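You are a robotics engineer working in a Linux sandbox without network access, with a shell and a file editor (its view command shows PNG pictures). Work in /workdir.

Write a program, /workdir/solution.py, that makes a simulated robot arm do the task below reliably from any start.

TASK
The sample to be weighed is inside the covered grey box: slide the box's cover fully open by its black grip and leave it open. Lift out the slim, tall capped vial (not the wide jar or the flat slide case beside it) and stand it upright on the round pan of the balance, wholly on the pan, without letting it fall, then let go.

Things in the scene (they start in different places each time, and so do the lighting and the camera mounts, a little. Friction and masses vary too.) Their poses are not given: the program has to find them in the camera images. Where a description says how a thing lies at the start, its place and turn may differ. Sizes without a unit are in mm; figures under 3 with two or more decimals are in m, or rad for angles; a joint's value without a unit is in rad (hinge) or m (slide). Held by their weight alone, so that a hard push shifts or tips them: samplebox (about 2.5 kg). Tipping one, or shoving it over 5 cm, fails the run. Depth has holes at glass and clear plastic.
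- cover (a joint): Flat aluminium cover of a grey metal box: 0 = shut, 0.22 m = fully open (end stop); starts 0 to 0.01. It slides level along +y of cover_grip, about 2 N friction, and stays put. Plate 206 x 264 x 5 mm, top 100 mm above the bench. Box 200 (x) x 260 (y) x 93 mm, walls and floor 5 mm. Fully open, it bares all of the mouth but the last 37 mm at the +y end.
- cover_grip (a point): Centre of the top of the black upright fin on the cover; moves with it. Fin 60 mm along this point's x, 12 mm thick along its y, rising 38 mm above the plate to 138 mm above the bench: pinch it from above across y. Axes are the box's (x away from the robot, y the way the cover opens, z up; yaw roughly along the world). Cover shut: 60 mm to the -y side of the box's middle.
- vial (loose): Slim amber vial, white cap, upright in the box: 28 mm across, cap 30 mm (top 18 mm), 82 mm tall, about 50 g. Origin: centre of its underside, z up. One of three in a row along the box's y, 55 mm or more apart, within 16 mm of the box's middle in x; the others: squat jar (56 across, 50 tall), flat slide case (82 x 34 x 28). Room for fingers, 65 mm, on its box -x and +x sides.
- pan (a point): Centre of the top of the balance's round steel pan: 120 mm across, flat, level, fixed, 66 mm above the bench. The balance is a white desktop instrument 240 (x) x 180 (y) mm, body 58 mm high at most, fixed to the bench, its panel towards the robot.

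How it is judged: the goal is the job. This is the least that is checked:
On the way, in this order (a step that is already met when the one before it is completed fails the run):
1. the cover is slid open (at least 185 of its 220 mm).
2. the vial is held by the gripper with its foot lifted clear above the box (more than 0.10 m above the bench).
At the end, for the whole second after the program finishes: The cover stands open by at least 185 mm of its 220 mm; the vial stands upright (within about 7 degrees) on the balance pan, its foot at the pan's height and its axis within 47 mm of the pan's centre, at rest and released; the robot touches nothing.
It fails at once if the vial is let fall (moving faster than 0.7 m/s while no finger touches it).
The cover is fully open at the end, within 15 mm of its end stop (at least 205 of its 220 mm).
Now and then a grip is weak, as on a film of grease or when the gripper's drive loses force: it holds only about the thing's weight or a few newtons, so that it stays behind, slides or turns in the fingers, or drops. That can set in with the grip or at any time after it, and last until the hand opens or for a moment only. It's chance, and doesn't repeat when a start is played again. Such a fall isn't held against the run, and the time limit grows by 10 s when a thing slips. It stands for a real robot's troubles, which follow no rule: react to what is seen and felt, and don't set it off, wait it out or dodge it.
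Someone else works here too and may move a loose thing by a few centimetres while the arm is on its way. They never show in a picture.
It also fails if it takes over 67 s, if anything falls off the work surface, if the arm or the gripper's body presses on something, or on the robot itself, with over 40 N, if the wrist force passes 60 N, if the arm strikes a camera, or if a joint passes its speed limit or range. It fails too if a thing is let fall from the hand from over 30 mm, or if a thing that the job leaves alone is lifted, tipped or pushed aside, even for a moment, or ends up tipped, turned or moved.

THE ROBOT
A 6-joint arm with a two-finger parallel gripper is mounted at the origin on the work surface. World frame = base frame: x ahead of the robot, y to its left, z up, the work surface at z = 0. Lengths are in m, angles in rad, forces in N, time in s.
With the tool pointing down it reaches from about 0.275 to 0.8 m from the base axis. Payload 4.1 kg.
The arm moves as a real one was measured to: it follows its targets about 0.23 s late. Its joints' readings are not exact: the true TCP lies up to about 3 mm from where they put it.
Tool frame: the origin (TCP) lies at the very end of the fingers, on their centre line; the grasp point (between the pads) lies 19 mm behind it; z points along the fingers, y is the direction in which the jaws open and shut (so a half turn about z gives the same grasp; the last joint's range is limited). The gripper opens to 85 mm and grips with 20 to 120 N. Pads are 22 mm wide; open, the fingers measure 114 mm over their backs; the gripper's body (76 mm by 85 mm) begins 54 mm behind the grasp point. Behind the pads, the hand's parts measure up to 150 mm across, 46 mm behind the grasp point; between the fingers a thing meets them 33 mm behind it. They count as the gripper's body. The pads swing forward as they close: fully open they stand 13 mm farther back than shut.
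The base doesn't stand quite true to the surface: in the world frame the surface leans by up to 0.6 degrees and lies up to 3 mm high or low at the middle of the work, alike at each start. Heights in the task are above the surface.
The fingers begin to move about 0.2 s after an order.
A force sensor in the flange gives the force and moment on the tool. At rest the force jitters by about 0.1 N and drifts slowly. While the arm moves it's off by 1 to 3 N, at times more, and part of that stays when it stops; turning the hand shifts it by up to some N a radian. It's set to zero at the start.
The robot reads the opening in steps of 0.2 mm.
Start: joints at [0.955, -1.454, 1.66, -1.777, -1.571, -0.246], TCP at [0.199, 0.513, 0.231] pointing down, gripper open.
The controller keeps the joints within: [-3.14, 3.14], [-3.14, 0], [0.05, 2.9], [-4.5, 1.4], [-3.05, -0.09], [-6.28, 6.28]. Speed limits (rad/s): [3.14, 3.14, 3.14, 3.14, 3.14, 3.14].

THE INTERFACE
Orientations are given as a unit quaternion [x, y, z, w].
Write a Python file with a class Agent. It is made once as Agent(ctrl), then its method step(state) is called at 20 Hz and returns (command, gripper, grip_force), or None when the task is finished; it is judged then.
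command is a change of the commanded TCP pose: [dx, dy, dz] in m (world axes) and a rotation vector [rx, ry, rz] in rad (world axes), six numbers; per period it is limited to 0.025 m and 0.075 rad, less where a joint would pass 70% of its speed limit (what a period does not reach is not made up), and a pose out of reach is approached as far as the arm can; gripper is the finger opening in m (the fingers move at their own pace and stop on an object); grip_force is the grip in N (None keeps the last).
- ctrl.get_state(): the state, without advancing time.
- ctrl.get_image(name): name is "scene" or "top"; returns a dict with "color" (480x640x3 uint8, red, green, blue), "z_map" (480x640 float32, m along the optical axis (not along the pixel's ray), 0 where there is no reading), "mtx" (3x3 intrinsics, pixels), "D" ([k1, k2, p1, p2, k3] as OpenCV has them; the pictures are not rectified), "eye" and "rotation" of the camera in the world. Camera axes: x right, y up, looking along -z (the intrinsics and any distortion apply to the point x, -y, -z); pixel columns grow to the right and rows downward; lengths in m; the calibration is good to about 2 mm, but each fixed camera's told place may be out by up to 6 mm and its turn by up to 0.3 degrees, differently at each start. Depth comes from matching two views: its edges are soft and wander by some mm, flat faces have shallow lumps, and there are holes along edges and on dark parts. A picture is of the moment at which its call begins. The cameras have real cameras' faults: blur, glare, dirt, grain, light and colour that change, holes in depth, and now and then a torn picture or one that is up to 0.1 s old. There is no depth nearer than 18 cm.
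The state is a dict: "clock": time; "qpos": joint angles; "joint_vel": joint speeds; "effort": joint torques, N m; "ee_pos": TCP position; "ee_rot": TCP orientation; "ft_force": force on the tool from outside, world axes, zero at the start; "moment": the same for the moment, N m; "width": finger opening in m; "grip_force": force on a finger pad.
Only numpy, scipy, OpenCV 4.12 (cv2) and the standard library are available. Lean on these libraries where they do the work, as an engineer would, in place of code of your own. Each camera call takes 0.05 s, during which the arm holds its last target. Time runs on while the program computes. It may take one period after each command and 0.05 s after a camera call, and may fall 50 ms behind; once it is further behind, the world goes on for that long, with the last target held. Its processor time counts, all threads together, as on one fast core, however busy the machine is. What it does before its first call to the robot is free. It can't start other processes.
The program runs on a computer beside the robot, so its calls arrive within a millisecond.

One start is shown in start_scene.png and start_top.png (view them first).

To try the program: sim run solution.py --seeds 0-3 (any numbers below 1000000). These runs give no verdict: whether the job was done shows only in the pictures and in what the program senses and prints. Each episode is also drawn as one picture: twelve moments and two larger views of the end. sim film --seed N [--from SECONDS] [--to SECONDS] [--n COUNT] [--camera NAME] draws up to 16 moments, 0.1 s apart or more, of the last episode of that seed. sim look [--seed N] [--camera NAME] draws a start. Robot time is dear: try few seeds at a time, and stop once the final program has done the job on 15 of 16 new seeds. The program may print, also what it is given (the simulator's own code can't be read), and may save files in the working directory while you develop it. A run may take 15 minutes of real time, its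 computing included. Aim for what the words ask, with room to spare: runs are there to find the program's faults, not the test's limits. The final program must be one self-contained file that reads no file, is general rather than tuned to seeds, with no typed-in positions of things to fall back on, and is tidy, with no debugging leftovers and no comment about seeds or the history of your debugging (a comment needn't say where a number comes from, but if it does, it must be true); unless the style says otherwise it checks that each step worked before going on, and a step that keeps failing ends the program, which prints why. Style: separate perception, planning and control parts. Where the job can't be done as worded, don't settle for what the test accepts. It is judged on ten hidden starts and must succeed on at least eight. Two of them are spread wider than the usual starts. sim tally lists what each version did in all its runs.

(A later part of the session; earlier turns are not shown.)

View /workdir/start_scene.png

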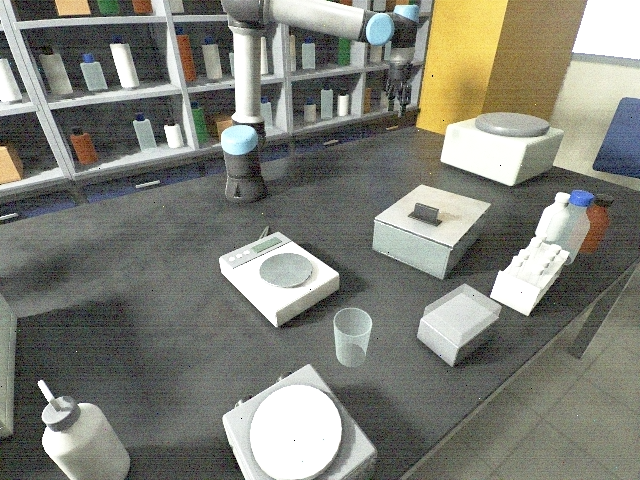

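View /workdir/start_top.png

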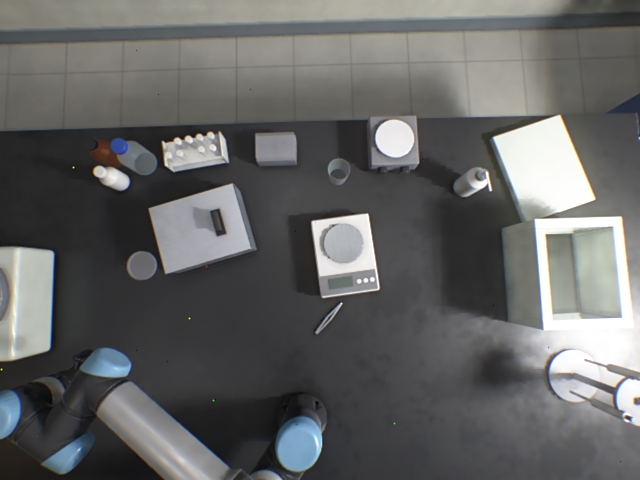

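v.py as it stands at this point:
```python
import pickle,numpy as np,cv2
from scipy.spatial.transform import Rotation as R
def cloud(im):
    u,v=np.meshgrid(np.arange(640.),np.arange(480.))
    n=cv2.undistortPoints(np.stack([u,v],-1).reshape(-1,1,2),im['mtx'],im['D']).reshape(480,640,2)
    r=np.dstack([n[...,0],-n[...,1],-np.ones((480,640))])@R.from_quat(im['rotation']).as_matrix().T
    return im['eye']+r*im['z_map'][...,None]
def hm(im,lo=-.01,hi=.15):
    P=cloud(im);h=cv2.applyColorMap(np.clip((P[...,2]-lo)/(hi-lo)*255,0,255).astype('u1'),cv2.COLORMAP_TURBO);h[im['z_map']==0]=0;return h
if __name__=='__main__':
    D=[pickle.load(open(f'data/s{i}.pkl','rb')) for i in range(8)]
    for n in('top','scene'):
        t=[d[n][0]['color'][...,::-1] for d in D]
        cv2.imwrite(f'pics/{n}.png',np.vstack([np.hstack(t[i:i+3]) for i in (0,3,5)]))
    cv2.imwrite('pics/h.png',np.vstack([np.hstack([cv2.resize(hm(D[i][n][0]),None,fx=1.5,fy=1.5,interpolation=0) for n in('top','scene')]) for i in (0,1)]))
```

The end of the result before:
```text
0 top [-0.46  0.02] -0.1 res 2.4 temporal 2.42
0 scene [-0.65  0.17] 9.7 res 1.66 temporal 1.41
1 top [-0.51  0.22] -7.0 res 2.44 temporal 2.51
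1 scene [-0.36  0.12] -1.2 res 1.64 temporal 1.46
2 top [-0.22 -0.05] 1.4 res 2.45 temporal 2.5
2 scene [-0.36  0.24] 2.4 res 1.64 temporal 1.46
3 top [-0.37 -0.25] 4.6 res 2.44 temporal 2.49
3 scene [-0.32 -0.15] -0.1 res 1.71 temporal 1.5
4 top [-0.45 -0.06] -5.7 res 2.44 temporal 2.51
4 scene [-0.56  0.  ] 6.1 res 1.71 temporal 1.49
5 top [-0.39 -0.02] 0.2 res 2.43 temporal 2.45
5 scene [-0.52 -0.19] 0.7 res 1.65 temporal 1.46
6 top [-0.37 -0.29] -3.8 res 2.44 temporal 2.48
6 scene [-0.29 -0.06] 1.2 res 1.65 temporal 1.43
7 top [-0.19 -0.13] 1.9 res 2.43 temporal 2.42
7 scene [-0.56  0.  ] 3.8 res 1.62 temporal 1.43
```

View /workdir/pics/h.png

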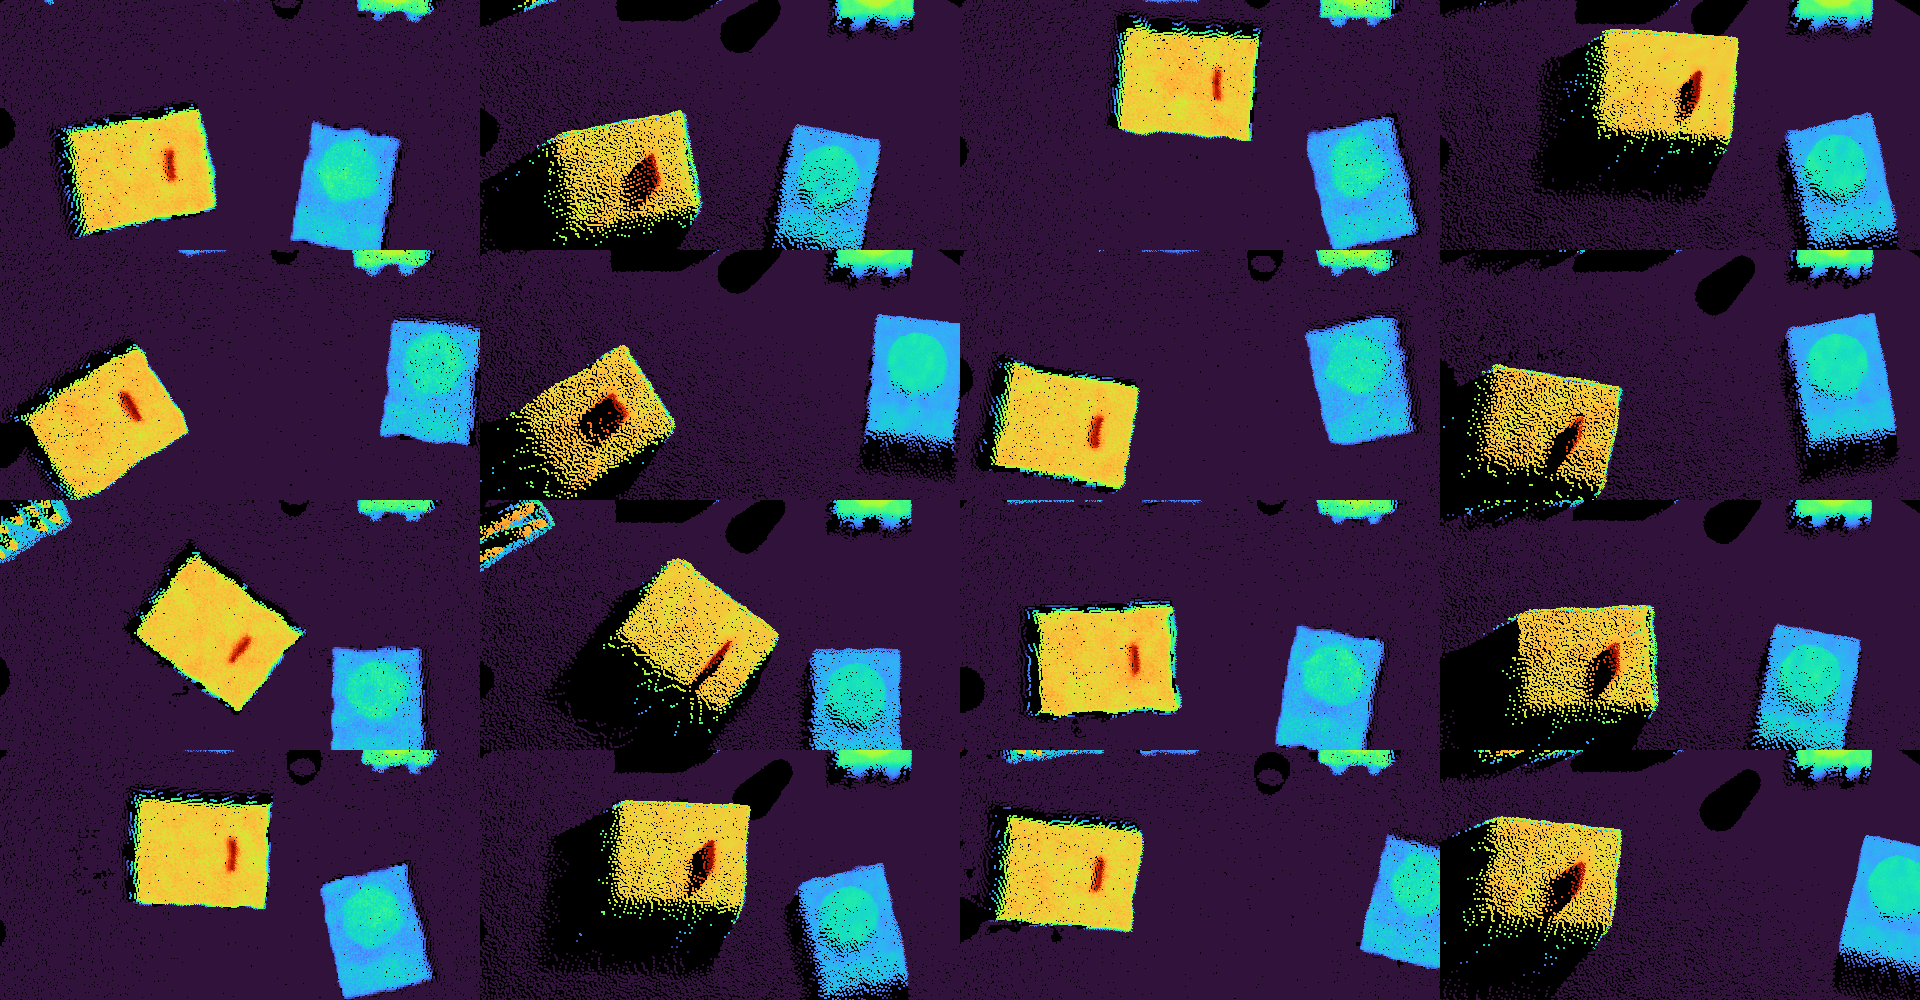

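```bash
cd /workdir; cat > p1.py <<'E'
"""Open the sample box, lift out the vial and stand it on the balance pan."""
from dataclasses import dataclass

import cv2
import numpy as np
from scipy import ndimage, optimize
from scipy.spatial.transform import Rotation

PERIOD = 0.05
UP = np.array([0.0, 0.0, 1.0])

COVER_SIZE = np.array([0.206, 0.264])
COVER_TOP = 0.100
COVER_TRAVEL = 0.220
FIN_TOP = 0.138
FIN_OFFSET = 0.060
BALANCE_SIZE = np.array([0.180, 0.240])
PAN_TOP = 0.066
PAN_RADIUS = 0.060

def heading(yaw):
    return np.array([np.cos(yaw), np.sin(yaw)])

def wrap(angle, period):
    return (angle + period / 2) % period - period / 2

@dataclass
class Frame:
    """A place and a turn in the plane of the bench."""
    centre: np.ndarray
    yaw: float

    @property
    def axes(self):
        return np.array([heading(self.yaw), heading(self.yaw + np.pi / 2)])

    def local(self, xy):
        return (xy - self.centre) @ self.axes.T

    def world(self, xy):
        return self.centre + np.asarray(xy) @ self.axes

@dataclass
class View:
    eye: np.ndarray
    rays: np.ndarray
    depth: np.ndarray
    colour: np.ndarray

    def __post_init__(self):
        self.points = self.eye.astype(np.float32) + self.rays * self.depth[..., None]
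        self.height = self.points[..., 2]

    def at_height(self, pixels, height):
        rays = self.rays[pixels]
        return self.eye[:2] + rays[..., :2] * ((height - self.eye[2]) / rays[..., 2:])

class Camera:
    def __init__(self, ctrl, name):
        self.ctrl, self.name = ctrl, name
        self.eye = self.rays = None

    def look(self, frames):
        shots = [self.ctrl.get_image(self.name) for _ in range(frames)]
        if self.rays is None:
            self._make_rays(shots[0])
        depths = np.sort([s["z_map"] for s in shots], axis=0)
        missing = (depths <= 0).sum(axis=0)
        middle = np.minimum([(frames + missing - 1) // 2, (frames + missing) // 2], frames - 1)
        depth = np.take_along_axis(depths, middle, axis=0).mean(axis=0)
        depth[2 * missing > frames] = np.nan
        colour = np.mean([s["color"] for s in shots], axis=0, dtype=np.float32)
        return View(self.eye, self.rays, depth, colour)

    def _make_rays(self, shot):
        rows, cols = shot["z_map"].shape
        pixels = np.dstack(np.meshgrid(np.arange(cols), np.arange(rows))).astype(np.float32)
        x, y = cv2.undistortPoints(pixels.reshape(-1, 1, 2), shot["mtx"], shot["D"]).reshape(-1, 2).T
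        rays = Rotation.from_quat(shot["rotation"]).apply(np.c_[x, -y, -np.ones_like(x)])
        self.rays = rays.reshape(rows, cols, 3).astype(np.float32)
        self.eye = np.array(shot["eye"], float)

    def level(self, view, seen, bench):
        """Turn the camera about its eye so that the plane it saw becomes `bench`; heights then count from it."""
        turn = Rotation.align_vectors([np.r_[-bench[:2], 1]], [np.r_[-seen[:2], 1]])[0]
        rays = self.rays @ turn.as_matrix().T.astype(np.float32)
        rays[..., 2] -= rays[..., :2] @ bench[:2]
        self.rays = rays
        self.eye = self.eye - UP * (seen @ np.r_[self.eye[:2], 1])
        return View(self.eye, self.rays, view.depth, view.colour)

def fit_bench(view):
    points = view.points[::4, ::4].reshape(-1, 3).astype(float)
    points = points[(np.abs(points[:, 2]) < 0.03) & (points[:, 0] > 0) & (np.hypot(points[:, 0], points[:, 1]) < 0.9)]
    design = np.c_[points[:, :2], np.ones(len(points))]
    keep = np.abs(points[:, 2] - np.median(points[:, 2])) < 0.012
    for tolerance in (0.008, 0.005, 0.004, 0.004):
        plane = np.linalg.lstsq(design[keep], points[keep, 2], rcond=None)[0]
        keep = np.abs(design @ plane - points[:, 2]) < tolerance
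    return plane

def blobs(mask, least):
    count, labels, stats, _ = cv2.connectedComponentsWithStats(mask.astype(np.uint8), connectivity=4)
    return [labels == i for i in range(1, count) if stats[i, cv2.CC_STAT_AREA] >= least]

def outline(blob):
    contours, _ = cv2.findContours(blob.astype(np.uint8), cv2.RETR_EXTERNAL, cv2.CHAIN_APPROX_NONE)
    cols, rows = max(contours, key=len)[:, 0].T
    return rows, cols

def find_slab(view, top, band, size):
    """The level rectangle of this size (short, long) and height; its frame's y runs along the long side."""
    mask = (np.abs(view.height - top) < band).astype(np.uint8)
    mask = cv2.morphologyEx(mask, cv2.MORPH_CLOSE, np.ones((3, 3)))
    mask = cv2.morphologyEx(mask, cv2.MORPH_OPEN, np.ones((7, 7)))
    best, best_misfit = None, 0.035
    for blob in blobs(mask, 800):
        edge = view.at_height(outline(blob), top)
        centre, sides, degrees = cv2.minAreaRect(edge.astype(np.float32))
        if np.abs(np.sort(sides) - size).max() > 0.08:
            continue
        yaw = np.radians(degrees) + (np.pi / 2 if sides[0] > sides[1] else 0)
        fit = optimize.least_squares(
            lambda p: (np.abs(Frame(p[:2], p[2]).local(edge)) - p[3:] / 2).max(axis=1),
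            np.r_[centre, yaw, size], loss="cauchy", f_scale=0.003)
        misfit = np.abs(fit.x[3:] - size).max() + 2 * np.median(np.abs(fit.fun))
        if misfit < best_misfit:
            best, best_misfit = Frame(fit.x[:2], wrap(fit.x[2], np.pi)), misfit
            best.dbg = (fit.x[3:]*1e3).round(1), round(misfit*1e3,1)
    return best

def find_fin(view, cover):
    local = cover.local(view.points[..., :2])
    fin = (np.abs(local) < [0.05, 0.10]).all(axis=-1) & (np.abs(view.height - FIN_TOP) < 0.02)
    if fin.sum() < 12:
        return None
    return view.points[fin][:, :2].mean(axis=0)

def find_pan(view, balance):
    cell = 0.002
    local = balance.local(view.at_height(..., PAN_TOP))
    inside = (np.abs(local) < BALANCE_SIZE / 2 - 0.008).all(axis=-1) & (np.abs(view.height - 0.06) < 0.02)
    xy, height = local[inside], view.height[inside]
    def misfit(p):
        return p[2] + p[3] * np.clip((PAN_RADIUS - np.linalg.norm(xy - p[:2], axis=1)) / 0.008 + 0.5, 0, 1) - height
    start = np.median(xy[height > np.percentile(height, 75)], axis=0)
    fit = optimize.least_squares(misfit, np.r_[start, 0.054, 0.012], loss="soft_l1", f_scale=0.003)
    return balance.world(fit.x[:2]), fit.x
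E
cat > t1.py <<'E'
from p1 import *
import pickle,time
np.set_printoptions(precision=1,suppress=True)
class C:
    def __init__(s,d): s.d=d;s.i=0
    def get_image(s,n): s.i+=1; return s.d[n][s.i%len(s.d[n])]
if __name__=='__main__':
  for i in range(8):
    c=C(pickle.load(open(f'data/s{i}.pkl','rb')));t=time.process_time()
    cams=[Camera(c,n) for n in('top','scene')];vs=[k.look(4) for k in cams];pl=[fit_bench(v) for v in vs];b=np.mean(pl,0)
    vs=[k.level(v,p,b) for k,v,p in zip(cams,vs,pl)]
    for v in vs:
        cv=find_slab(v,.1,.012,COVER_SIZE);ba=find_slab(v,.054,.02,BALANCE_SIZE)
        print(i,'cover',cv and (cv.centre*1e3,round(np.degrees(cv.yaw),2),cv.dbg,cv.local(find_fin(v,cv))*1e3))
        p,x=find_pan(v,ba);print('      bal',ba.dbg,p*1e3,x*1e3)
    print(time.process_time()-t)
E
python3 t1.py | sed 's/np.float64//g;s/array//g'
```

```text
0 cover (([456.8, 197.2]), (10.31), (([193.3, 255.8]), (15.0)), ([  1.1, -57.3]))
      bal (([175.9, 232.8]), (9.5)) [ 454.7 -213.4] [  0.6 -35.9  56.8  10. ]
0 cover (([463.7, 184.9]), (10.56), (([199.9, 253.4]), (17.6)), ([ -8.6, -51.2]))
      bal (([173.5, 253.9]), (15.8)) [ 453.6 -219.9] [  1.  -25.7  55.5  10. ]
0.6748708999999999
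1 cover (([455.2, 262.6]), (33.66), (([198.1, 259.9]), (11.0)), ([  0.6, -58.1]))
      bal (([178. , 233.9]), (8.7)) [ 575.2 -388. ] [ -2.3 -36.7  56.7   9.8]
1 cover (([467.2, 240.1]), (32.8), (([195.3, 263.4]), (14.4)), ([ -1.4, -39.6]))
      bal (([175.3, 250. ]), (11.6)) [ 577.3 -393.6] [  0.3 -28.4  55.2  10.4]
0.6572849059999999
2 cover (([533. ,  50.2]), (-36.54), (([193.7, 255.6]), (15.1)), ([  2.3, -57.1]))
      bal (([176.5, 236.8]), (6.3)) [ 418.6 -271.4] [ -2.5 -36.3  56.1  10.1]
2 cover (([537.8,  39.8]), (-37.67), (([205.5, 256.3]), (10.3)), ([ -4.7, -58.3]))
      bal (([174.4, 254.6]), (16.8)) [ 417.3 -273.6] [-1.7 25.3 55.9  9.6]
0.5983153749999999
3 cover (([591.8,  75.5]), (-1.65), (([196.5, 249.8]), (16.6)), ([ -0.9, -59.1]))
      bal (([175.8, 233.8]), (8.3)) [ 469.9 -261.2] [ 1.8 33.9 55.8 10.2]
3 cover (([599.6,  71.2]), (-3.07), (([203.8, 261.6]), (6.0)), ([ -5.9, -53.6]))
      bal (([180.3, 250.7]), (13.1)) [ 471.6 -258.5] [-4.8 26.7 55.6  9.5]
0.6662000109999999
4 cover (([630.,  26.]), (-4.45), (([195.8, 252.4]), (14.8)), ([  3.3, -56.9]))
      bal (([176.9, 235.9]), (6.1)) [ 466.4 -313.3] [ 1.7 34.3 56.1 10.1]
4 cover (([637.6,  18.6]), (-3.73), (([207.1, 265.2]), (3.5)), ([ -3.9, -53. ]))
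      bal (([178.5, 253. ]), (15.2)) [ 472.4 -313.3] [-4.7 27.5 55.8 10.3]
0.6275851879999998
5 cover (([447.1, 262.4]), (-10.13), (([191.8, 254.9]), (16.8)), ([ -1.3, -59. ]))
      bal (([175. , 232.3]), (10.3)) [ 570.1 -314.9] [ 2.  34.5 55.9  9. ]
5 cover (([456.8, 256. ]), (-10.17), (([207.8, 264.4]), (6.9)), ([ -7.5, -53.2]))
      bal (([179. , 248.6]), (10.4)) [ 575.6 -315.4] [-3.7 28.5 56.1 10.3]
0.6334569889999999
6 cover (([479.5, 191.9]), (2.64), (([195.2, 254.7]), (14.9)), ([ -1.2, -60. ]))
      bal (([176.2, 236.9]), (6.2)) [ 452.9 -263.8] [ -3.  -37.4  56.5   9.9]
6 cover (([490. , 186.8]), (2.87), (([203.7, 259. ]), (10.0)), ([ -6.7, -57.1]))
      bal (([174.2, 254.9]), (16.9)) [ 454.3 -261.1] [  1.9 -27.2  56.3   9.6]
0.6486476969999995
7 cover (([545.4, 257.7]), (-5.7), (([193.6, 257.4]), (14.8)), ([  4.2, -55.9]))
      bal (([176.8, 233.4]), (9.1)) [ 525.7 -438.6] [ -2.9 -37.1  55.8  10. ]
7 cover (([562.6, 248.9]), (-6.42), (([204.5, 266.2]), (6.7)), ([ -6.6, -50. ]))
      bal (([176. , 251.1]), (12.4)) [ 533.  -437.3] [ -0.4 -28.6  55.4  10.2]
0.640297736
```

```bash
cd /workdir; cp p1.py e1.py; cat >> e1.py <<'E'

import pickle
np.set_printoptions(precision=1,suppress=True,linewidth=200)
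def pointing_down(yaw):
    return Rotation.from_euler("xz", [np.pi, yaw])

class Agent:
    def __init__(s, ctrl):
        s.c=ctrl; s.g=None; s.w=0.085; s.f=20; s.log=[]; s.tag=''
    def step(s, st):
        s.st=st
        if s.g is None:
            s.p=st['ee_pos'].copy(); s.r=Rotation.from_quat(st['ee_rot']); s.g=s.run()
        p,r=s.p.copy(),s.r
        s.log.append(dict(st,tag=s.tag,cmd=p))
        try: next(s.g)
        except StopIteration: return None
        return np.r_[s.p-p,(s.r*r.inv()).as_rotvec()],s.w,s.f
    def move(s,p,r=None,v=.3):
        p0,r0=s.p.copy(),s.r; rv=((r if r is not None else r0)*r0.inv()).as_rotvec(); d=np.linalg.norm(p-p0)
        n=int(max(1.9*d/v,1.9*np.linalg.norm(rv)/1.3,np.sqrt(5.8*d/1.2))/PERIOD)+1
        for t in np.arange(1,n+1)/n:
            a=t**3*(10-15*t+6*t*t); s.p=p0+a*(p-p0); s.r=Rotation.from_rotvec(a*rv)*r0; yield
    def wait(s,t):
        for _ in range(round(t/PERIOD)): yield
    def snap(s,k,n=5): s.d[k]={c:[s.c.get_image(c) for _ in range(n)] for c in('top','scene')}
    def run(s):
        s.d={}
        s.snap('start')
        class C:
            i=0
            def get_image(q,n): q.i+=1; return s.d['start'][n][q.i%5]
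        cams=[Camera(C(),n) for n in('top','scene')];vs=[k.look(5) for k in cams];pl=[fit_bench(v) for v in vs];b=np.mean(pl,0)
        vs=[k.level(v,p,b) for k,v,p in zip(cams,vs,pl)]
        W=lambda xy,h: np.r_[xy,h+b@np.r_[xy,1]]
        cv=find_slab(vs[0],.1,.012,COVER_SIZE); fin=find_fin(vs[0],cv)
        ex,ey=[np.r_[a,b[:2]@a] for a in cv.axes]
        s.w=.05
        yield from s.move(W(fin,.18),pointing_down(cv.yaw),.5)
        s.tag='down'
        yield from s.move(W(fin,.116),v=.1); yield from s.wait(.5)
        f0=s.st['ft_force'].copy()
        s.tag='close'; s.w=0
        def comply(ax):
            f=s.st['ft_force']-f0
            for a in ax:
                x=f@a; s.p=s.p+a*np.clip(np.sign(x)*max(abs(x)-2,0)*3e-5,-4e-4,4e-4)
        for _ in range(24): comply([ex,ey,UP]); yield
        p0=s.p.copy(); s.tag='slide'; n=56;a0=0
        for t in np.arange(1,n+1)/n:
            a=t**3*(10-15*t+6*t*t); s.p=s.p+ey*.195*(a-a0);a0=a; comply([ex,UP]); yield
        s.tag='creep'
        for _ in range(60):
            s.p=s.p+ey*.0006; comply([ex,UP]); yield
            if (s.st['ft_force']-f0)@ey<-8: break
        s.p=s.p+ey*((s.st['ee_pos']-s.p)@ey-.0005); s.tag='stop'
        yield from s.wait(.5)
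        s.d['pinch']=s.st['ee_pos']; s.d['cv']=(cv.centre,cv.yaw,fin)
        s.snap('held',3)
        s.w=.04; s.tag='rel'; yield from s.wait(.6)
        yield from s.move(s.p+UP*.12); yield from s.wait(.3)
        s.snap('up',3); s.tag='park'
        a=np.arctan2(*cv.centre[::-1])+.65
        yield from s.move(np.r_[.52*heading(a),.24]); yield from s.wait(.3)
        s.snap('open',6)
        s.d['log']=s.log
        for l in s.log[::3]:
            if l['tag'] in('down','close','slide','creep','stop','rel'): print(round(l['clock'],2),l['tag'],np.array([ex,ey,UP])@(l['ee_pos']-W(fin,0))*1e3,np.array([ex,ey,UP])@l['ft_force'],round(l['width']*1e3,1),round(l['grip_force'],1))
        f='/workdir/data/o_%d.pkl'%(s.d['start']['top'][0]['eye'][0]*1e5); print(f)
        pickle.dump(s.d,open(f,'wb'))
E
sim run e1.py --seeds 1-2
```

```text
seed 1: stopped at 15.83 s: the program stopped with an error, or used up its computing time (15.83 s, 0.13 s of it while the program computed)
  peaks (forces smoothed over 0.04 s; joint_speed as a share of its limit): {'wrist_N': 6.06, 'joint_speed': 0.29}
  printed:
    Traceback (most recent call last):
      File "/workdir/e1.py", line 164, in step
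        try: next(s.g)
             ~~~~^^^^^
      File "/workdir/e1.py", line 218, in run
        pickle.dump(s.d,open(f,'wb'))
        ~~~~~~~~~~~^^^^^^^^^^^^^^^^^^
    OSError: [Errno 27] File too large
    2.28 down [ -2.4  11.9 181.5] [-1.6  0.5  0.4] 49.9 0.0
    2.43 down [ -1.3   4.3 180.3] [-2.3  1.1  0.1] 49.9 0.0
    2.58 down [ -0.9   2.  178.5] [-1.9  1.4  0.1] 49.9 0.0
    2.73 down [ -0.8   1.3 173.3] [-2.5  1.3  0.2] 49.9 0.0
    2.88 down [ -0.7   1.  164. ] [-2.5  1.2  0.6] 49.9 0.0
    3.03 down [ -0.6   0.9 151.5] [-1.3  0.5  0.3] 49.9 0.0
    3.18 down [ -0.5   0.8 138.4] [-2.2  0.8  0. ] 49.9 0.0
    3.33 down [ -0.5   0.8 127.4] [-2.7  1.4 -0.5] 49.9 0.0
    3.48 down [ -0.5   0.7 120.4] [-1.4  0.8 -0.1] 49.9 0.0
    3.63 down [ -0.6   0.7 117.3] [-1.3  0.7 -0.5] 49.9 0.0
    3.78 down [ -0.6   0.7 116.4] [-1.5  1.2 -0.7] 49.9 0.0
    3.93 down [ -0.6   0.7 116.1] [-1.7  1.4 -0.4] 49.9 0.0
    4.08 close [ -0.6   0.7 116. ] [-1.7  1.3 -0.4] 49.9 0.0
    4.23 close [ -0.6   0.7 116. ] [-1.7  1.1 -0.5] 44.2 0.0
    4.38 close [ -0.4   0.4 116.2] [-1.7 -1.7  1.8] 21.8 1.2
    4.53 close [ -0.3   0.5 116.4] [-1.9  0.5  2.6] 12.0 22.3
    4.68 close [ -0.3   0.4 116.4] [-1.3  0.9  2. ] 12.0 22.2
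    4.83 close [ -0.3   0.4 116.4] [-1.   0.7  1.2] 12.0 22.1
    4.98 close [ -0.3   0.4 116.4] [-1.1  0.5  0.8] 12.0 22.1
    5.13 close [ -0.3   0.4 116.4] [-0.6  0.6  0.7] 12.0 22.1
    5.28 slide [ -0.3   0.4 116.4] [-0.7  0.8  0.6] 12.0 22.1
    5.43 slide [ -0.3   0.5 116.4] [-0.5 -0.5  0.4] 12.0 22.0
    5.58 slide [ -0.3   1.3 116.4] [-0.  -1.   0.2] 12.0 21.9
    5.73 slide [ -0.3   3.8 116.4] [ 1.1 -1.2 -0. ] 12.0 21.8
    5.88 slide [ -0.2   8.9 116.4] [ 2.8 -1.6 -1.9] 12.0 21.7
    6.03 slide [ -0.1  16.9 116.4] [ 2.2 -2.8 -0.9] 12.0 21.3
    6.18 slide [  0.1  27.9 116.5] [ 1.8 -2.3 -1.9] 12.0 20.8
    6.33 slide [  0.2  41.9 116.5] [ 1.3 -2.1 -2.7] 12.0 20.1
    6.48 slide [  0.4  58.2 116.6] [ 1.5 -3.3 -3.1] 12.0 19.3
    6.63 slide [  0.5  76.3 116.6] [ 1.2 -2.9 -2.3] 12.0 19.3
    6.78 slide [  0.5  95.3 116.7] [ 0.3 -1.8 -3.1] 11.8 19.2
    6.93 slide [  0.6 114.5 116.8] [ 0.  -2.  -2.9] 11.8 19.2
    7.08 slide [  0.6 132.9 116.8] [-0.2 -2.2 -2.6] 11.8 19.2
    7.23 slide [  0.5 149.7 116.9] [-0.1 -2.6 -3.1] 11.8 19.2
    7.38 slide [  0.5 164.3 116.9] [-0.6 -2.3 -2.3] 11.8 19.2
    7.53 slide [  0.4 176.1 116.9] [-0.2 -1.7 -2.7] 11.8 19.2
    7.68 slide [  0.4 184.8 117. ] [ 0.  -2.4 -2. ] 11.8 19.2
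    7.83 slide [  0.4 190.6 117. ] [-0.1 -1.2 -2. ] 11.8 19.2
    7.98 slide [  0.3 193.6 117. ] [ 0.2 -2.2 -1.8] 11.8 19.2
    8.13 creep [  0.3 195.  117. ] [ 0.5 -1.7 -2. ] 11.8 19.2
    8.28 creep [  0.3 196.5 117. ] [ 0.2 -1.3 -2.1] 11.8 19.2
    8.43 creep [  0.4 198.2 117. ] [ 0.4 -1.3 -2.8] 11.8 19.2
    8.58 creep [  0.4 199.9 117. ] [-0.1 -1.3 -2.4] 11.8 19.2
    8.73 creep [  0.4 201.7 117. ] [ 0.3 -1.6 -2.6] 11.8 19.2
    8.88 creep [  0.4 203.5 117.1] [ 0.  -1.3 -2.1] 11.8 19.2
    9.03 creep [  0.4 205.3 117.1] [-0.  -1.8 -2.6] 11.8 19.2
    9.18 creep [  0.4 207.1 117.1] [ 0.2 -2.  -2. ] 11.8 19.2
    9.33 creep [  0.4 208.9 117.1] [ 0.2 -2.6 -1.8] 11.8 19.3
    9.48 creep [  0.2 210.4 117.1] [-2.5 -5.5 -0.6] 11.8 19.2
    9.63 creep [  0.2 212.1 117.1] [-2.4 -5.2 -0.4] 11.8 19.2
    9.78 creep [  0.3 213.9 117.1] [-2.1 -5.2 -0.5] 11.8 19.3
    9.93 creep [  0.2 215.8 117.1] [-2.7 -5.  -0.8] 11.8 19.3
    10.08 creep [  0.3 217.6 117.1] [-2.2 -5.8 -0.6] 11.8 19.3
    10.23 creep [  0.3 219.4 117.1] [-2.3 -5.8 -0.7] 11.8 19.3
    10.38 creep [  0.2 221.2 117.1] [-2.3 -5.7 -0.6] 11.8 19.3
    10.53 creep [  0.3 223.  117.1] [-1.9 -5.2 -1. ] 11.8 19.3
    10.68 creep [  0.3 224.8 117.1] [-2.3 -5.5 -1. ] 11.8 19.3
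    10.83 creep [  0.3 226.6 117.1] [-1.7 -5.4 -1.1] 11.8 19.3
    10.98 creep [  0.3 228.4 117.2] [-1.8 -5.4 -1. ] 11.8 19.3
    11.13 stop [  0.3 229.2 117.2] [-0.9 -1.  -1.8] 11.8 19.3
    11.28 stop [  0.3 228.7 117.1] [-0.5  2.2 -2.4] 11.8 19.4
    11.43 stop [  0.3 228.2 117.1] [-0.5  2.5 -2.4] 11.8 19.4
    11.88 rel [  0.3 228.  117.1] [-0.3  2.2 -2.5] 11.8 19.4
    12.03 rel [  0.2 227.9 117.2] [-1.7 -0.2 -0.1] 17.5 0.0
    12.18 rel [  0.2 227.9 117.2] [-1.9  0.  -0.1] 39.1 0.0
    12.33 rel [  0.2 227.9 117.2] [-1.9 -0.  -0.1] 40.1 0.0
    12.48 rel [  0.2 227.9 117.2] [-2.   0.1 -0. ] 40.1 0.0
    12.63 rel [  0.1 227.9 119.4] [-2.   1.   0.1] 40.1 0.0
    12.78 rel [  0.2 227.9 133.2] [-2.7  0.9 -1.2] 40.1 0.0
    12.93 rel [  0.7 228.1 162.6] [-0.9  0.7  0.2] 40.1 0.0
    13.08 rel [  1.  228.4 197.5] [-1.5  1.8  0.2] 40.1 0.0
    13.23 rel [  0.6 228.5 222.5] [-1.2  0.6  0.8] 40.1 0.0
    13.38 rel [  0.1 228.6 232.9] [-1.9  0.8  0.2] 40.1 0.0
    /workdir/data/o_40454.pkl
seed 2: stopped at 15.99 s: the program stopped with an error, or used up its computing time (15.99 s, 0.14 s of it while the program computed)
  peaks (forces smoothed over 0.04 s; joint_speed as a share of its limit): {'wrist_N': 7.89, 'joint_speed': 0.3}
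  printed:
    Traceback (most recent call last):
      File "/workdir/e1.py", line 164, in step
        try: next(s.g)
             ~~~~^^^^^
      File "/workdir/e1.py", line 218, in run
        pickle.dump(s.d,open(f,'wb'))
        ~~~~~~~~~~~^^^^^^^^^^^^^^^^^^
    OSError: [Errno 27] File too large
    3.49 down [ -2.5   0.4 180.1] [-1.2 -2.4  0.2] 49.9 0.0
    3.64 down [ -1.3  -0.1 179.2] [-1.1 -2.1  1. ] 49.9 0.0
    3.79 down [ -0.9  -0.2 175.5] [-1.6 -2.1  1. ] 49.9 0.0
    3.94 down [ -0.8  -0.2 167.6] [-1.3 -1.2  0.6] 49.9 0.0
    4.09 down [ -0.6  -0.2 155.9] [-0.6 -1.9  0.6] 49.9 0.0
    4.24 down [ -0.6  -0.2 142.7] [-1.4 -1.9  0.3] 49.9 0.0
    4.39 down [ -0.6  -0.2 130.7] [-1.2 -2.   0.3] 49.9 0.0
    4.54 down [ -0.6  -0.2 122.2] [-1.6 -2.3  0.7] 49.9 0.0
    4.69 down [ -0.6  -0.2 118. ] [-1.  -2.2  0.7] 49.9 0.0
    4.84 down [ -0.6  -0.2 116.6] [-1.  -1.3  0.1] 49.9 0.0
    4.99 down [ -0.6  -0.2 116.2] [-1.  -1.7  0.2] 49.9 0.0
    5.14 close [ -0.6  -0.2 116. ] [-0.8 -1.6  0.4] 49.9 0.0
    5.29 close [ -0.6  -0.2 116. ] [-1.  -1.6  0.3] 49.9 0.0
    5.44 close [ -0.6  -0.2 116. ] [ -1.7 -10.7   4.9] 29.3 3.2
    5.59 close [ -0.4  -0.3 116.2] [-1.1 -2.2  2.6] 11.8 22.2
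    5.74 close [ -0.4  -0.4 116.3] [-0.1 -0.3  1.1] 11.8 22.0
    5.89 close [ -0.4  -0.4 116.3] [0.2 0.1 0.8] 11.8 22.0
    6.04 close [ -0.4  -0.4 116.3] [0.5 0.5 0.4] 11.8 22.0
    6.19 close [ -0.4  -0.4 116.2] [0.2 0.2 0.6] 11.8 22.0
    6.34 slide [ -0.4  -0.4 116.2] [0.4 0.2 0.5] 11.8 22.0
    6.49 slide [ -0.4  -0.4 116.3] [ 0.1 -0.3  1. ] 11.8 22.1
    6.64 slide [ -0.4  -0.1 116.2] [-1.5 -4.   2.7] 11.8 22.1
    6.79 slide [ -0.4   1.7 116.2] [-0.4 -3.8  1.5] 11.8 22.0
    6.94 slide [ -0.3   5.8 116.2] [-0.2 -4.2  1.1] 11.8 21.8
    7.09 slide [ -0.3  12.7 116.2] [ 1.  -5.2 -0.1] 11.8 21.7
    7.24 slide [ -0.1  22.7 116.1] [ 3.1 -5.5 -2.2] 11.8 21.4
    7.39 slide [  0.   35.7 116.1] [ 2.6 -5.  -2.8] 11.8 21.0
    7.54 slide [  0.2  51.2 116. ] [ 2.5 -5.6 -2.2] 11.8 20.7
    7.69 slide [  0.4  68.8 116. ] [ 2.2 -5.7 -2.3] 11.8 20.3
    7.84 slide [  0.5  87.6 115.9] [ 1.8 -6.7 -2.1] 11.8 19.9
    7.99 slide [  0.6 106.8 115.8] [ 0.9 -5.2 -1. ] 11.8 19.3
    8.14 slide [  0.7 125.6 115.8] [ 1.1 -5.3 -0.9] 11.8 19.3
    8.29 slide [  0.7 143.  115.7] [ 0.7 -4.7 -1.2] 11.8 19.3
    8.44 slide [  0.6 158.5 115.7] [ 2.5 -4.5 -1.2] 11.8 19.3
    8.59 slide [  0.6 171.3 115.6] [ 1.7 -4.5 -1.7] 11.8 19.3
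    8.74 slide [  0.6 181.1 115.7] [ 1.8 -4.  -0.6] 11.8 19.4
    8.89 slide [  0.7 187.8 115.7] [ 1.6 -3.9  0.1] 11.8 19.4
    9.04 slide [  0.7 191.7 115.6] [ 1.4 -4.3  0.1] 11.8 19.4
    9.19 creep [  0.7 193.5 115.7] [ 1.4 -4.5  0. ] 11.8 19.4
    9.34 creep [  0.7 194.8 115.6] [ 1.2 -4.3  0.2] 11.8 19.4
    9.49 creep [  0.7 196.4 115.6] [ 0.9 -4.8  0.3] 11.8 19.4
    9.64 creep [  0.8 198.2 115.6] [ 1.2 -4.5  0.9] 11.8 19.4
    9.79 creep [  0.8 200.  115.6] [ 0.8 -4.4  0.5] 11.8 19.4
    9.94 creep [  0.8 201.8 115.6] [ 1.1 -4.8 -0.4] 11.8 19.4
    10.09 creep [  0.8 203.6 115.6] [ 1.6 -4.3 -0.3] 11.8 19.4
    10.24 creep [  0.8 205.3 115.6] [ 1.6 -4.8 -0.2] 11.8 19.4
    10.39 stop [  0.7 206.8 115.6] [-2.2 -9.6  3. ] 11.8 19.3
    10.54 stop [  0.7 207.  115.6] [ 1.6 -0.3 -2. ] 11.8 19.3
    10.69 stop [  0.7 206.3 115.6] [ 1.6  0.3 -1.1] 11.8 19.4
    10.84 stop [  0.7 205.9 115.6] [ 1.5 -0.2 -1.4] 11.8 19.4
    11.29 rel [  0.7 205.8 115.6] [ 1.7 -0.1 -1.3] 11.8 19.4
    11.44 rel [  0.5 205.7 115.5] [-1.1 -2.5 -0.2] 25.0 0.0
    11.59 rel [  0.5 205.7 115.6] [-1.1 -2.3 -0.2] 40.1 0.0
    11.74 rel [  0.5 205.7 115.6] [-1.3 -2.4 -0.1] 40.1 0.0
    11.89 rel [  0.4 205.7 115.7] [-1.1 -2.4 -0.5] 40.1 0.0
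    12.04 rel [  0.3 205.6 120.5] [-1.  -1.9 -1.3] 40.1 0.0
    12.19 rel [  0.4 205.8 139.8] [-0.5 -2.2 -0.6] 40.1 0.0
    12.34 rel [  0.8 206.1 172.8] [-0.7 -1.9  0.1] 40.1 0.0
    12.49 rel [  0.8 206.2 206. ] [-0.4 -2.6  0. ] 40.1 0.0
    12.64 rel [  0.4 205.9 225.8] [-1.5 -2.7  1.4] 40.1 0.0
    12.79 rel [  0.  205.7 232.8] [-1.7 -1.8 -0. ] 40.1 0.0
    /workdir/data/o_41601.pkl
seed 1 drawn, picture: /workdir/pics/film_10_1.png
seed 2 drawn, picture: /workdir/pics/film_10_2.png
2 run
```

View /workdir/pics/film_10_1.png

```bash
cd /workdir; ls -la data; df -h . | tail -1
```

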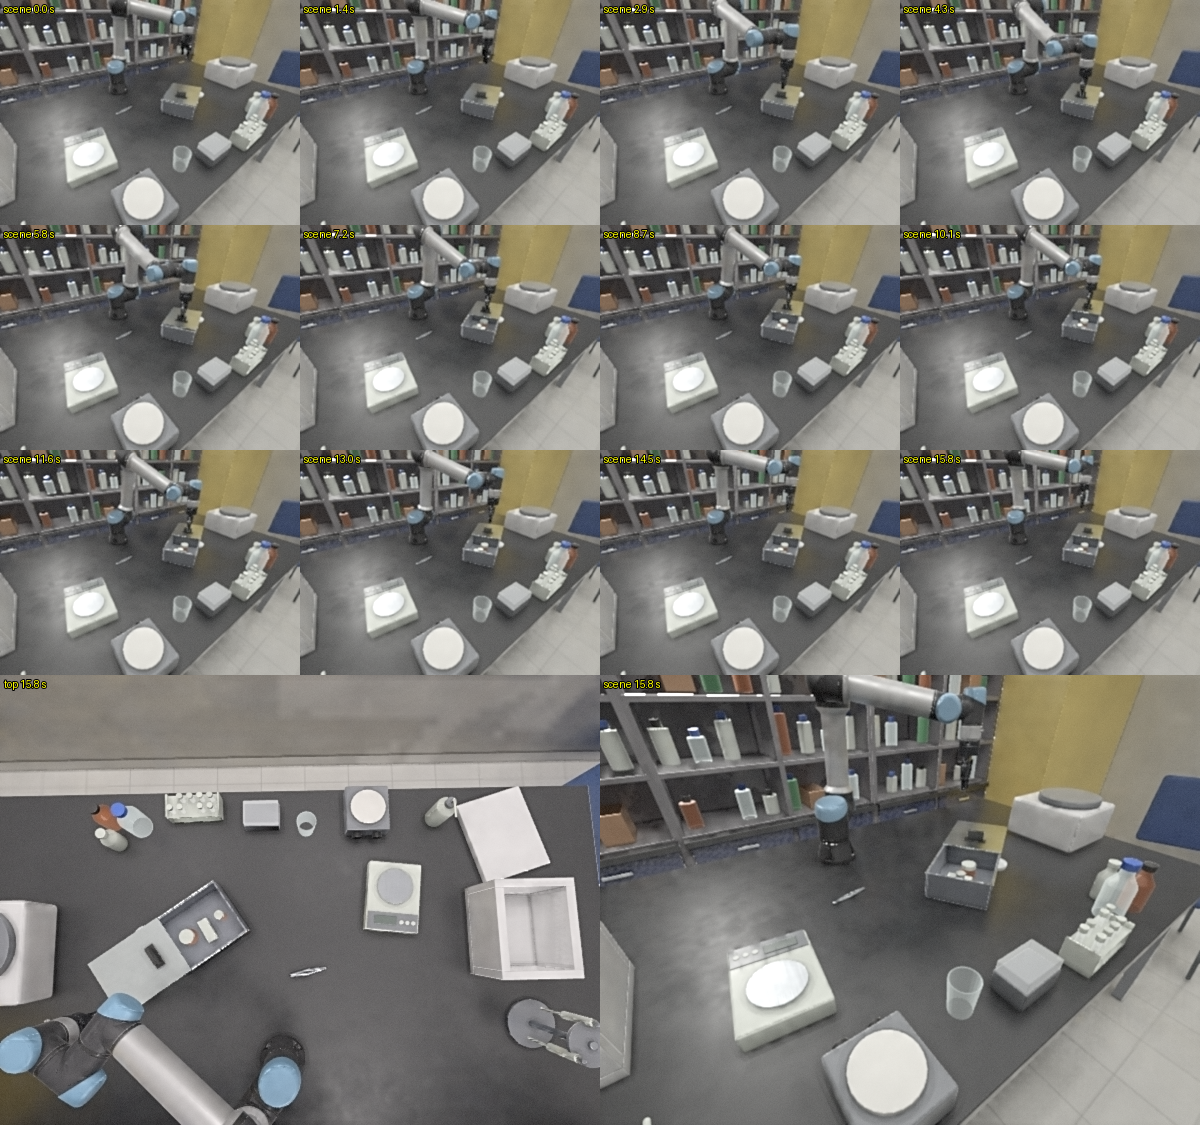

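```text
total 265512
drwxr-xr-x 2 agent agent     4096 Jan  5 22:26 .
drwxr-xr-x 4 agent agent     4096 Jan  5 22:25 ..
-rw-r--r-- 1 agent agent 67108864 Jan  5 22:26 o_40454.pkl
-rw-r--r-- 1 agent agent 67108864 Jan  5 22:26 o_41601.pkl
-rw-r--r-- 1 agent agent 17207234 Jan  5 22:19 s0.pkl
-rw-r--r-- 1 agent agent 17207234 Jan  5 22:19 s1.pkl
-rw-r--r-- 1 agent agent 17207234 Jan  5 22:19 s2.pkl
-rw-r--r-- 1 agent agent 17207234 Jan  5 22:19 s3.pkl
-rw-r--r-- 1 agent agent 17207234 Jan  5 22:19 s4.pkl
-rw-r--r-- 1 agent agent 17207234 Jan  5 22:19 s5.pkl
-rw-r--r-- 1 agent agent 17207234 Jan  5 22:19 s6.pkl
-rw-r--r-- 1 agent agent 17207234 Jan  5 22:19 s7.pkl
/dev/vda        252G  2.1G   80G   3% /
```

```bash
cd /workdir; rm data/o_*; python3 - <<'E'
s=open('e1.py').read()
s=s.replace("pickle.dump(s.d,open(f,'wb'))","[pickle.dump(v,open(f[:-4]+'_'+k+'.pkl','wb')) for k,v in s.d.items()]")
s=s.replace("ey*.195","ey*.185").replace("""        for _ in range(60):
            s.p=s.p+ey*.0006; comply([ex,UP]); yield
            if (s.st['ft_force']-f0)@ey<-8: break
""","""        F=[]
        for _ in range(75):
            s.p=s.p+ey*.0006; comply([ex,UP]); yield
            F.append(s.st['ft_force']@ey)
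            if len(F)>8 and max(F[-2:])<np.median(F[:-2])-2: break
""").replace("max(abs(x)-2,0)*3e-5","max(abs(x)-1,0)*4e-5").replace("s.log[::3]","s.log[::1]").replace("in('down','close','slide','creep','stop','rel')","in('creep','stop') and 0")
open('e1.py','w').write(s)
E
sim run e1.py --seeds 1-4
cat > t2.py <<'E'
from t1 import *
import glob
L=lambda f:pickle.load(open(f,'rb'))
rows=[]
for f in sorted(glob.glob('data/o_*_start.pkl')):
    c=C(L(f));cams=[Camera(c,n) for n in('top','scene')];vs=[k.look(5) for k in cams];pl=[fit_bench(v) for v in vs];b=np.mean(pl,0)
    vs=[k.level(v,p,b) for k,v,p in zip(cams,vs,pl)]
    cv=find_slab(vs[0],.1,.012,COVER_SIZE)
    lg=L(f.replace('start','log'));print(f,np.array([l['ft_force'][:2]@cv.axes[1] for l in lg if l['tag'] in('creep','stop')]))
    c.d=L(f.replace('start','open'));row=[]
    pinch=L(f.replace('start','pinch'))
    for k in cams:
        v=k.look(6)
        fin=find_fin(v,Frame(pinch[:2],cv.yaw));print('fin-pinch',fin is not None and cv.axes@(fin-pinch[:2])*1e3, cv.local(pinch[:2])*1e3)
        r,q=np.unravel_index(np.nanargmin(np.linalg.norm(v.at_height(...,.08)-cv.world([0,.04]),axis=-1)),(480,640))
        sl=np.s_[r-50:r+50,q-60:q+60]
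        h=cv2.applyColorMap(np.clip(np.nan_to_num(v.height[sl])/.14*255,0,255).astype('u1'),cv2.COLORMAP_TURBO);h[np.isnan(v.height[sl])]=0
        row+=[v.colour[sl][...,::-1].astype('u1'),h]
    rows.append(np.hstack(row))
cv2.imwrite('pics/h.png',cv2.resize(np.vstack(rows),None,fx=4,fy=4,interpolation=0))
E
python3 t2.py
```

View /workdir/pics/h.png

```text
seed 1: ran (16.5 s, 0.2 s of it while the program computed)
  peaks (forces smoothed over 0.04 s; joint_speed as a share of its limit): {'wrist_N': 6.12, 'joint_speed': 0.29}
  printed:
    /workdir/data/o_40454.pkl
seed 2: ran (18.08 s, 0.13 s of it while the program computed)
  peaks (forces smoothed over 0.04 s; joint_speed as a share of its limit): {'wrist_N': 7.93, 'joint_speed': 0.3}
  printed:
    /workdir/data/o_41601.pkl
seed 3: ran (18.77 s, 0.12 s of it while the program computed)
  peaks (forces smoothed over 0.04 s; joint_speed as a share of its limit): {'wrist_N': 7.61, 'joint_speed': 0.31}
  printed:
    /workdir/data/o_42904.pkl
seed 4: ran (18.39 s, 0.14 s of it while the program computed)
  peaks (forces smoothed over 0.04 s; joint_speed as a share of its limit): {'wrist_N': 5.4, 'joint_speed': 0.31}
  printed:
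    /workdir/data/o_40562.pkl
seed 1 drawn, picture: /workdir/pics/film_14_1.png
seed 2 drawn, picture: /workdir/pics/film_14_2.png
seed 3 drawn, picture: /workdir/pics/film_14_3.png
seed 4 drawn, picture: /workdir/pics/film_14_4.png
4 run
data/o_40454_start.pkl [-2.  -1.8 -1.7 -1.4 -1.3 -1.4 -2.1 -1.7 -1.3 -1.5 -1.2 -1.3 -1.2 -1.4
 -1.6 -1.1 -1.5 -1.4 -1.3 -1.1 -1.6 -1.8 -1.8 -1.9 -1.5 -0.7 -1.2 -1.2
 -1.5 -1.6 -1.3 -1.2 -1.6 -1.6 -1.5 -1.4 -1.4 -1.4 -1.2 -1.4 -2.  -1.8
 -5.7 -6.  -5.8 -4.6 -1.7  1.9  2.3  2.4  2.6  2.6  2.4  2.5]
fin-pinch [-1.1  9.1] [  3.4 149.4]
fin-pinch [-4.4  0.8] [  3.4 149.4]
data/o_40562_start.pkl [ 1.4  1.4  1.6  1.7  1.4  1.3  1.5  1.7  1.6  1.4  1.1  1.3  1.3  0.9
  1.   1.4  1.1  1.6  1.5  1.7  1.6  1.8  2.1  2.2  1.5  1.3  1.3  1.4
  1.1  1.6  1.7  1.6  1.6  1.5  1.5  1.3  2.1  2.3  2.4  2.   1.8  1.7
  1.7  1.9  2.   1.8  2.2  2.2 -1.5 -1.3 -1.3  0.2  2.8  6.3  6.1  6.
  6.   5.9  6.1  6. ]
fin-pinch [-2.5  0.9] [  0.3 154.3]
fin-pinch [ 0.2 -0.1] [  0.3 154.3]
data/o_41601_start.pkl [-4.4 -4.5 -4.5 -4.6 -4.6 -4.7 -4.1 -4.7 -5.1 -4.7 -4.7 -4.3 -4.6 -4.5
 -4.2 -4.2 -4.8 -4.6 -4.3 -4.3 -4.5 -4.9 -4.8 -4.3 -4.2 -4.2 -4.5 -4.7
 -4.7 -4.7 -4.5 -3.9 -3.9 -4.1 -4.8 -5.  -4.7 -4.5 -4.9 -9.8 -9.8 -9.3
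 -7.9 -3.7 -0.3 -0.6 -0.2 -0.5 -0.5 -0.4 -0.4]
fin-pinch [-3.1  8.6] [  4.7 148.5]
fin-pinch [-0.8  0.2] [  4.7 148.5]
data/o_42904_start.pkl [-3.8 -3.8 -3.7 -3.6 -3.3 -3.9 -3.9 -3.8 -4.3 -4.  -3.8 -4.  -4.2 -4.2
 -4.1 -3.9 -4.2 -4.1 -4.  -4.  -4.1 -4.1 -3.9 -3.6 -3.4 -3.6 -4.  -4.2
 -4.6 -4.3 -4.2 -4.2 -4.3 -3.8 -3.6 -4.  -4.1 -4.1 -4.1 -3.9 -4.2 -3.8
 -3.9 -4.1 -3.9 -3.7 -4.  -4.1 -4.  -4.2 -3.8 -4.  -3.8 -3.9 -3.7 -3.6
 -4.2 -4.  -4.2 -4.2 -4.1 -3.6 -3.9 -9.1 -9.1 -8.3 -6.7 -4.1 -0.5  0.2
  0.1 -0.2  0.   0.3  0.5]
fin-pinch [-0.9  1. ] [  2.8 161.4]
fin-pinch [-1.7  1.1] [  2.8 161.4]
```

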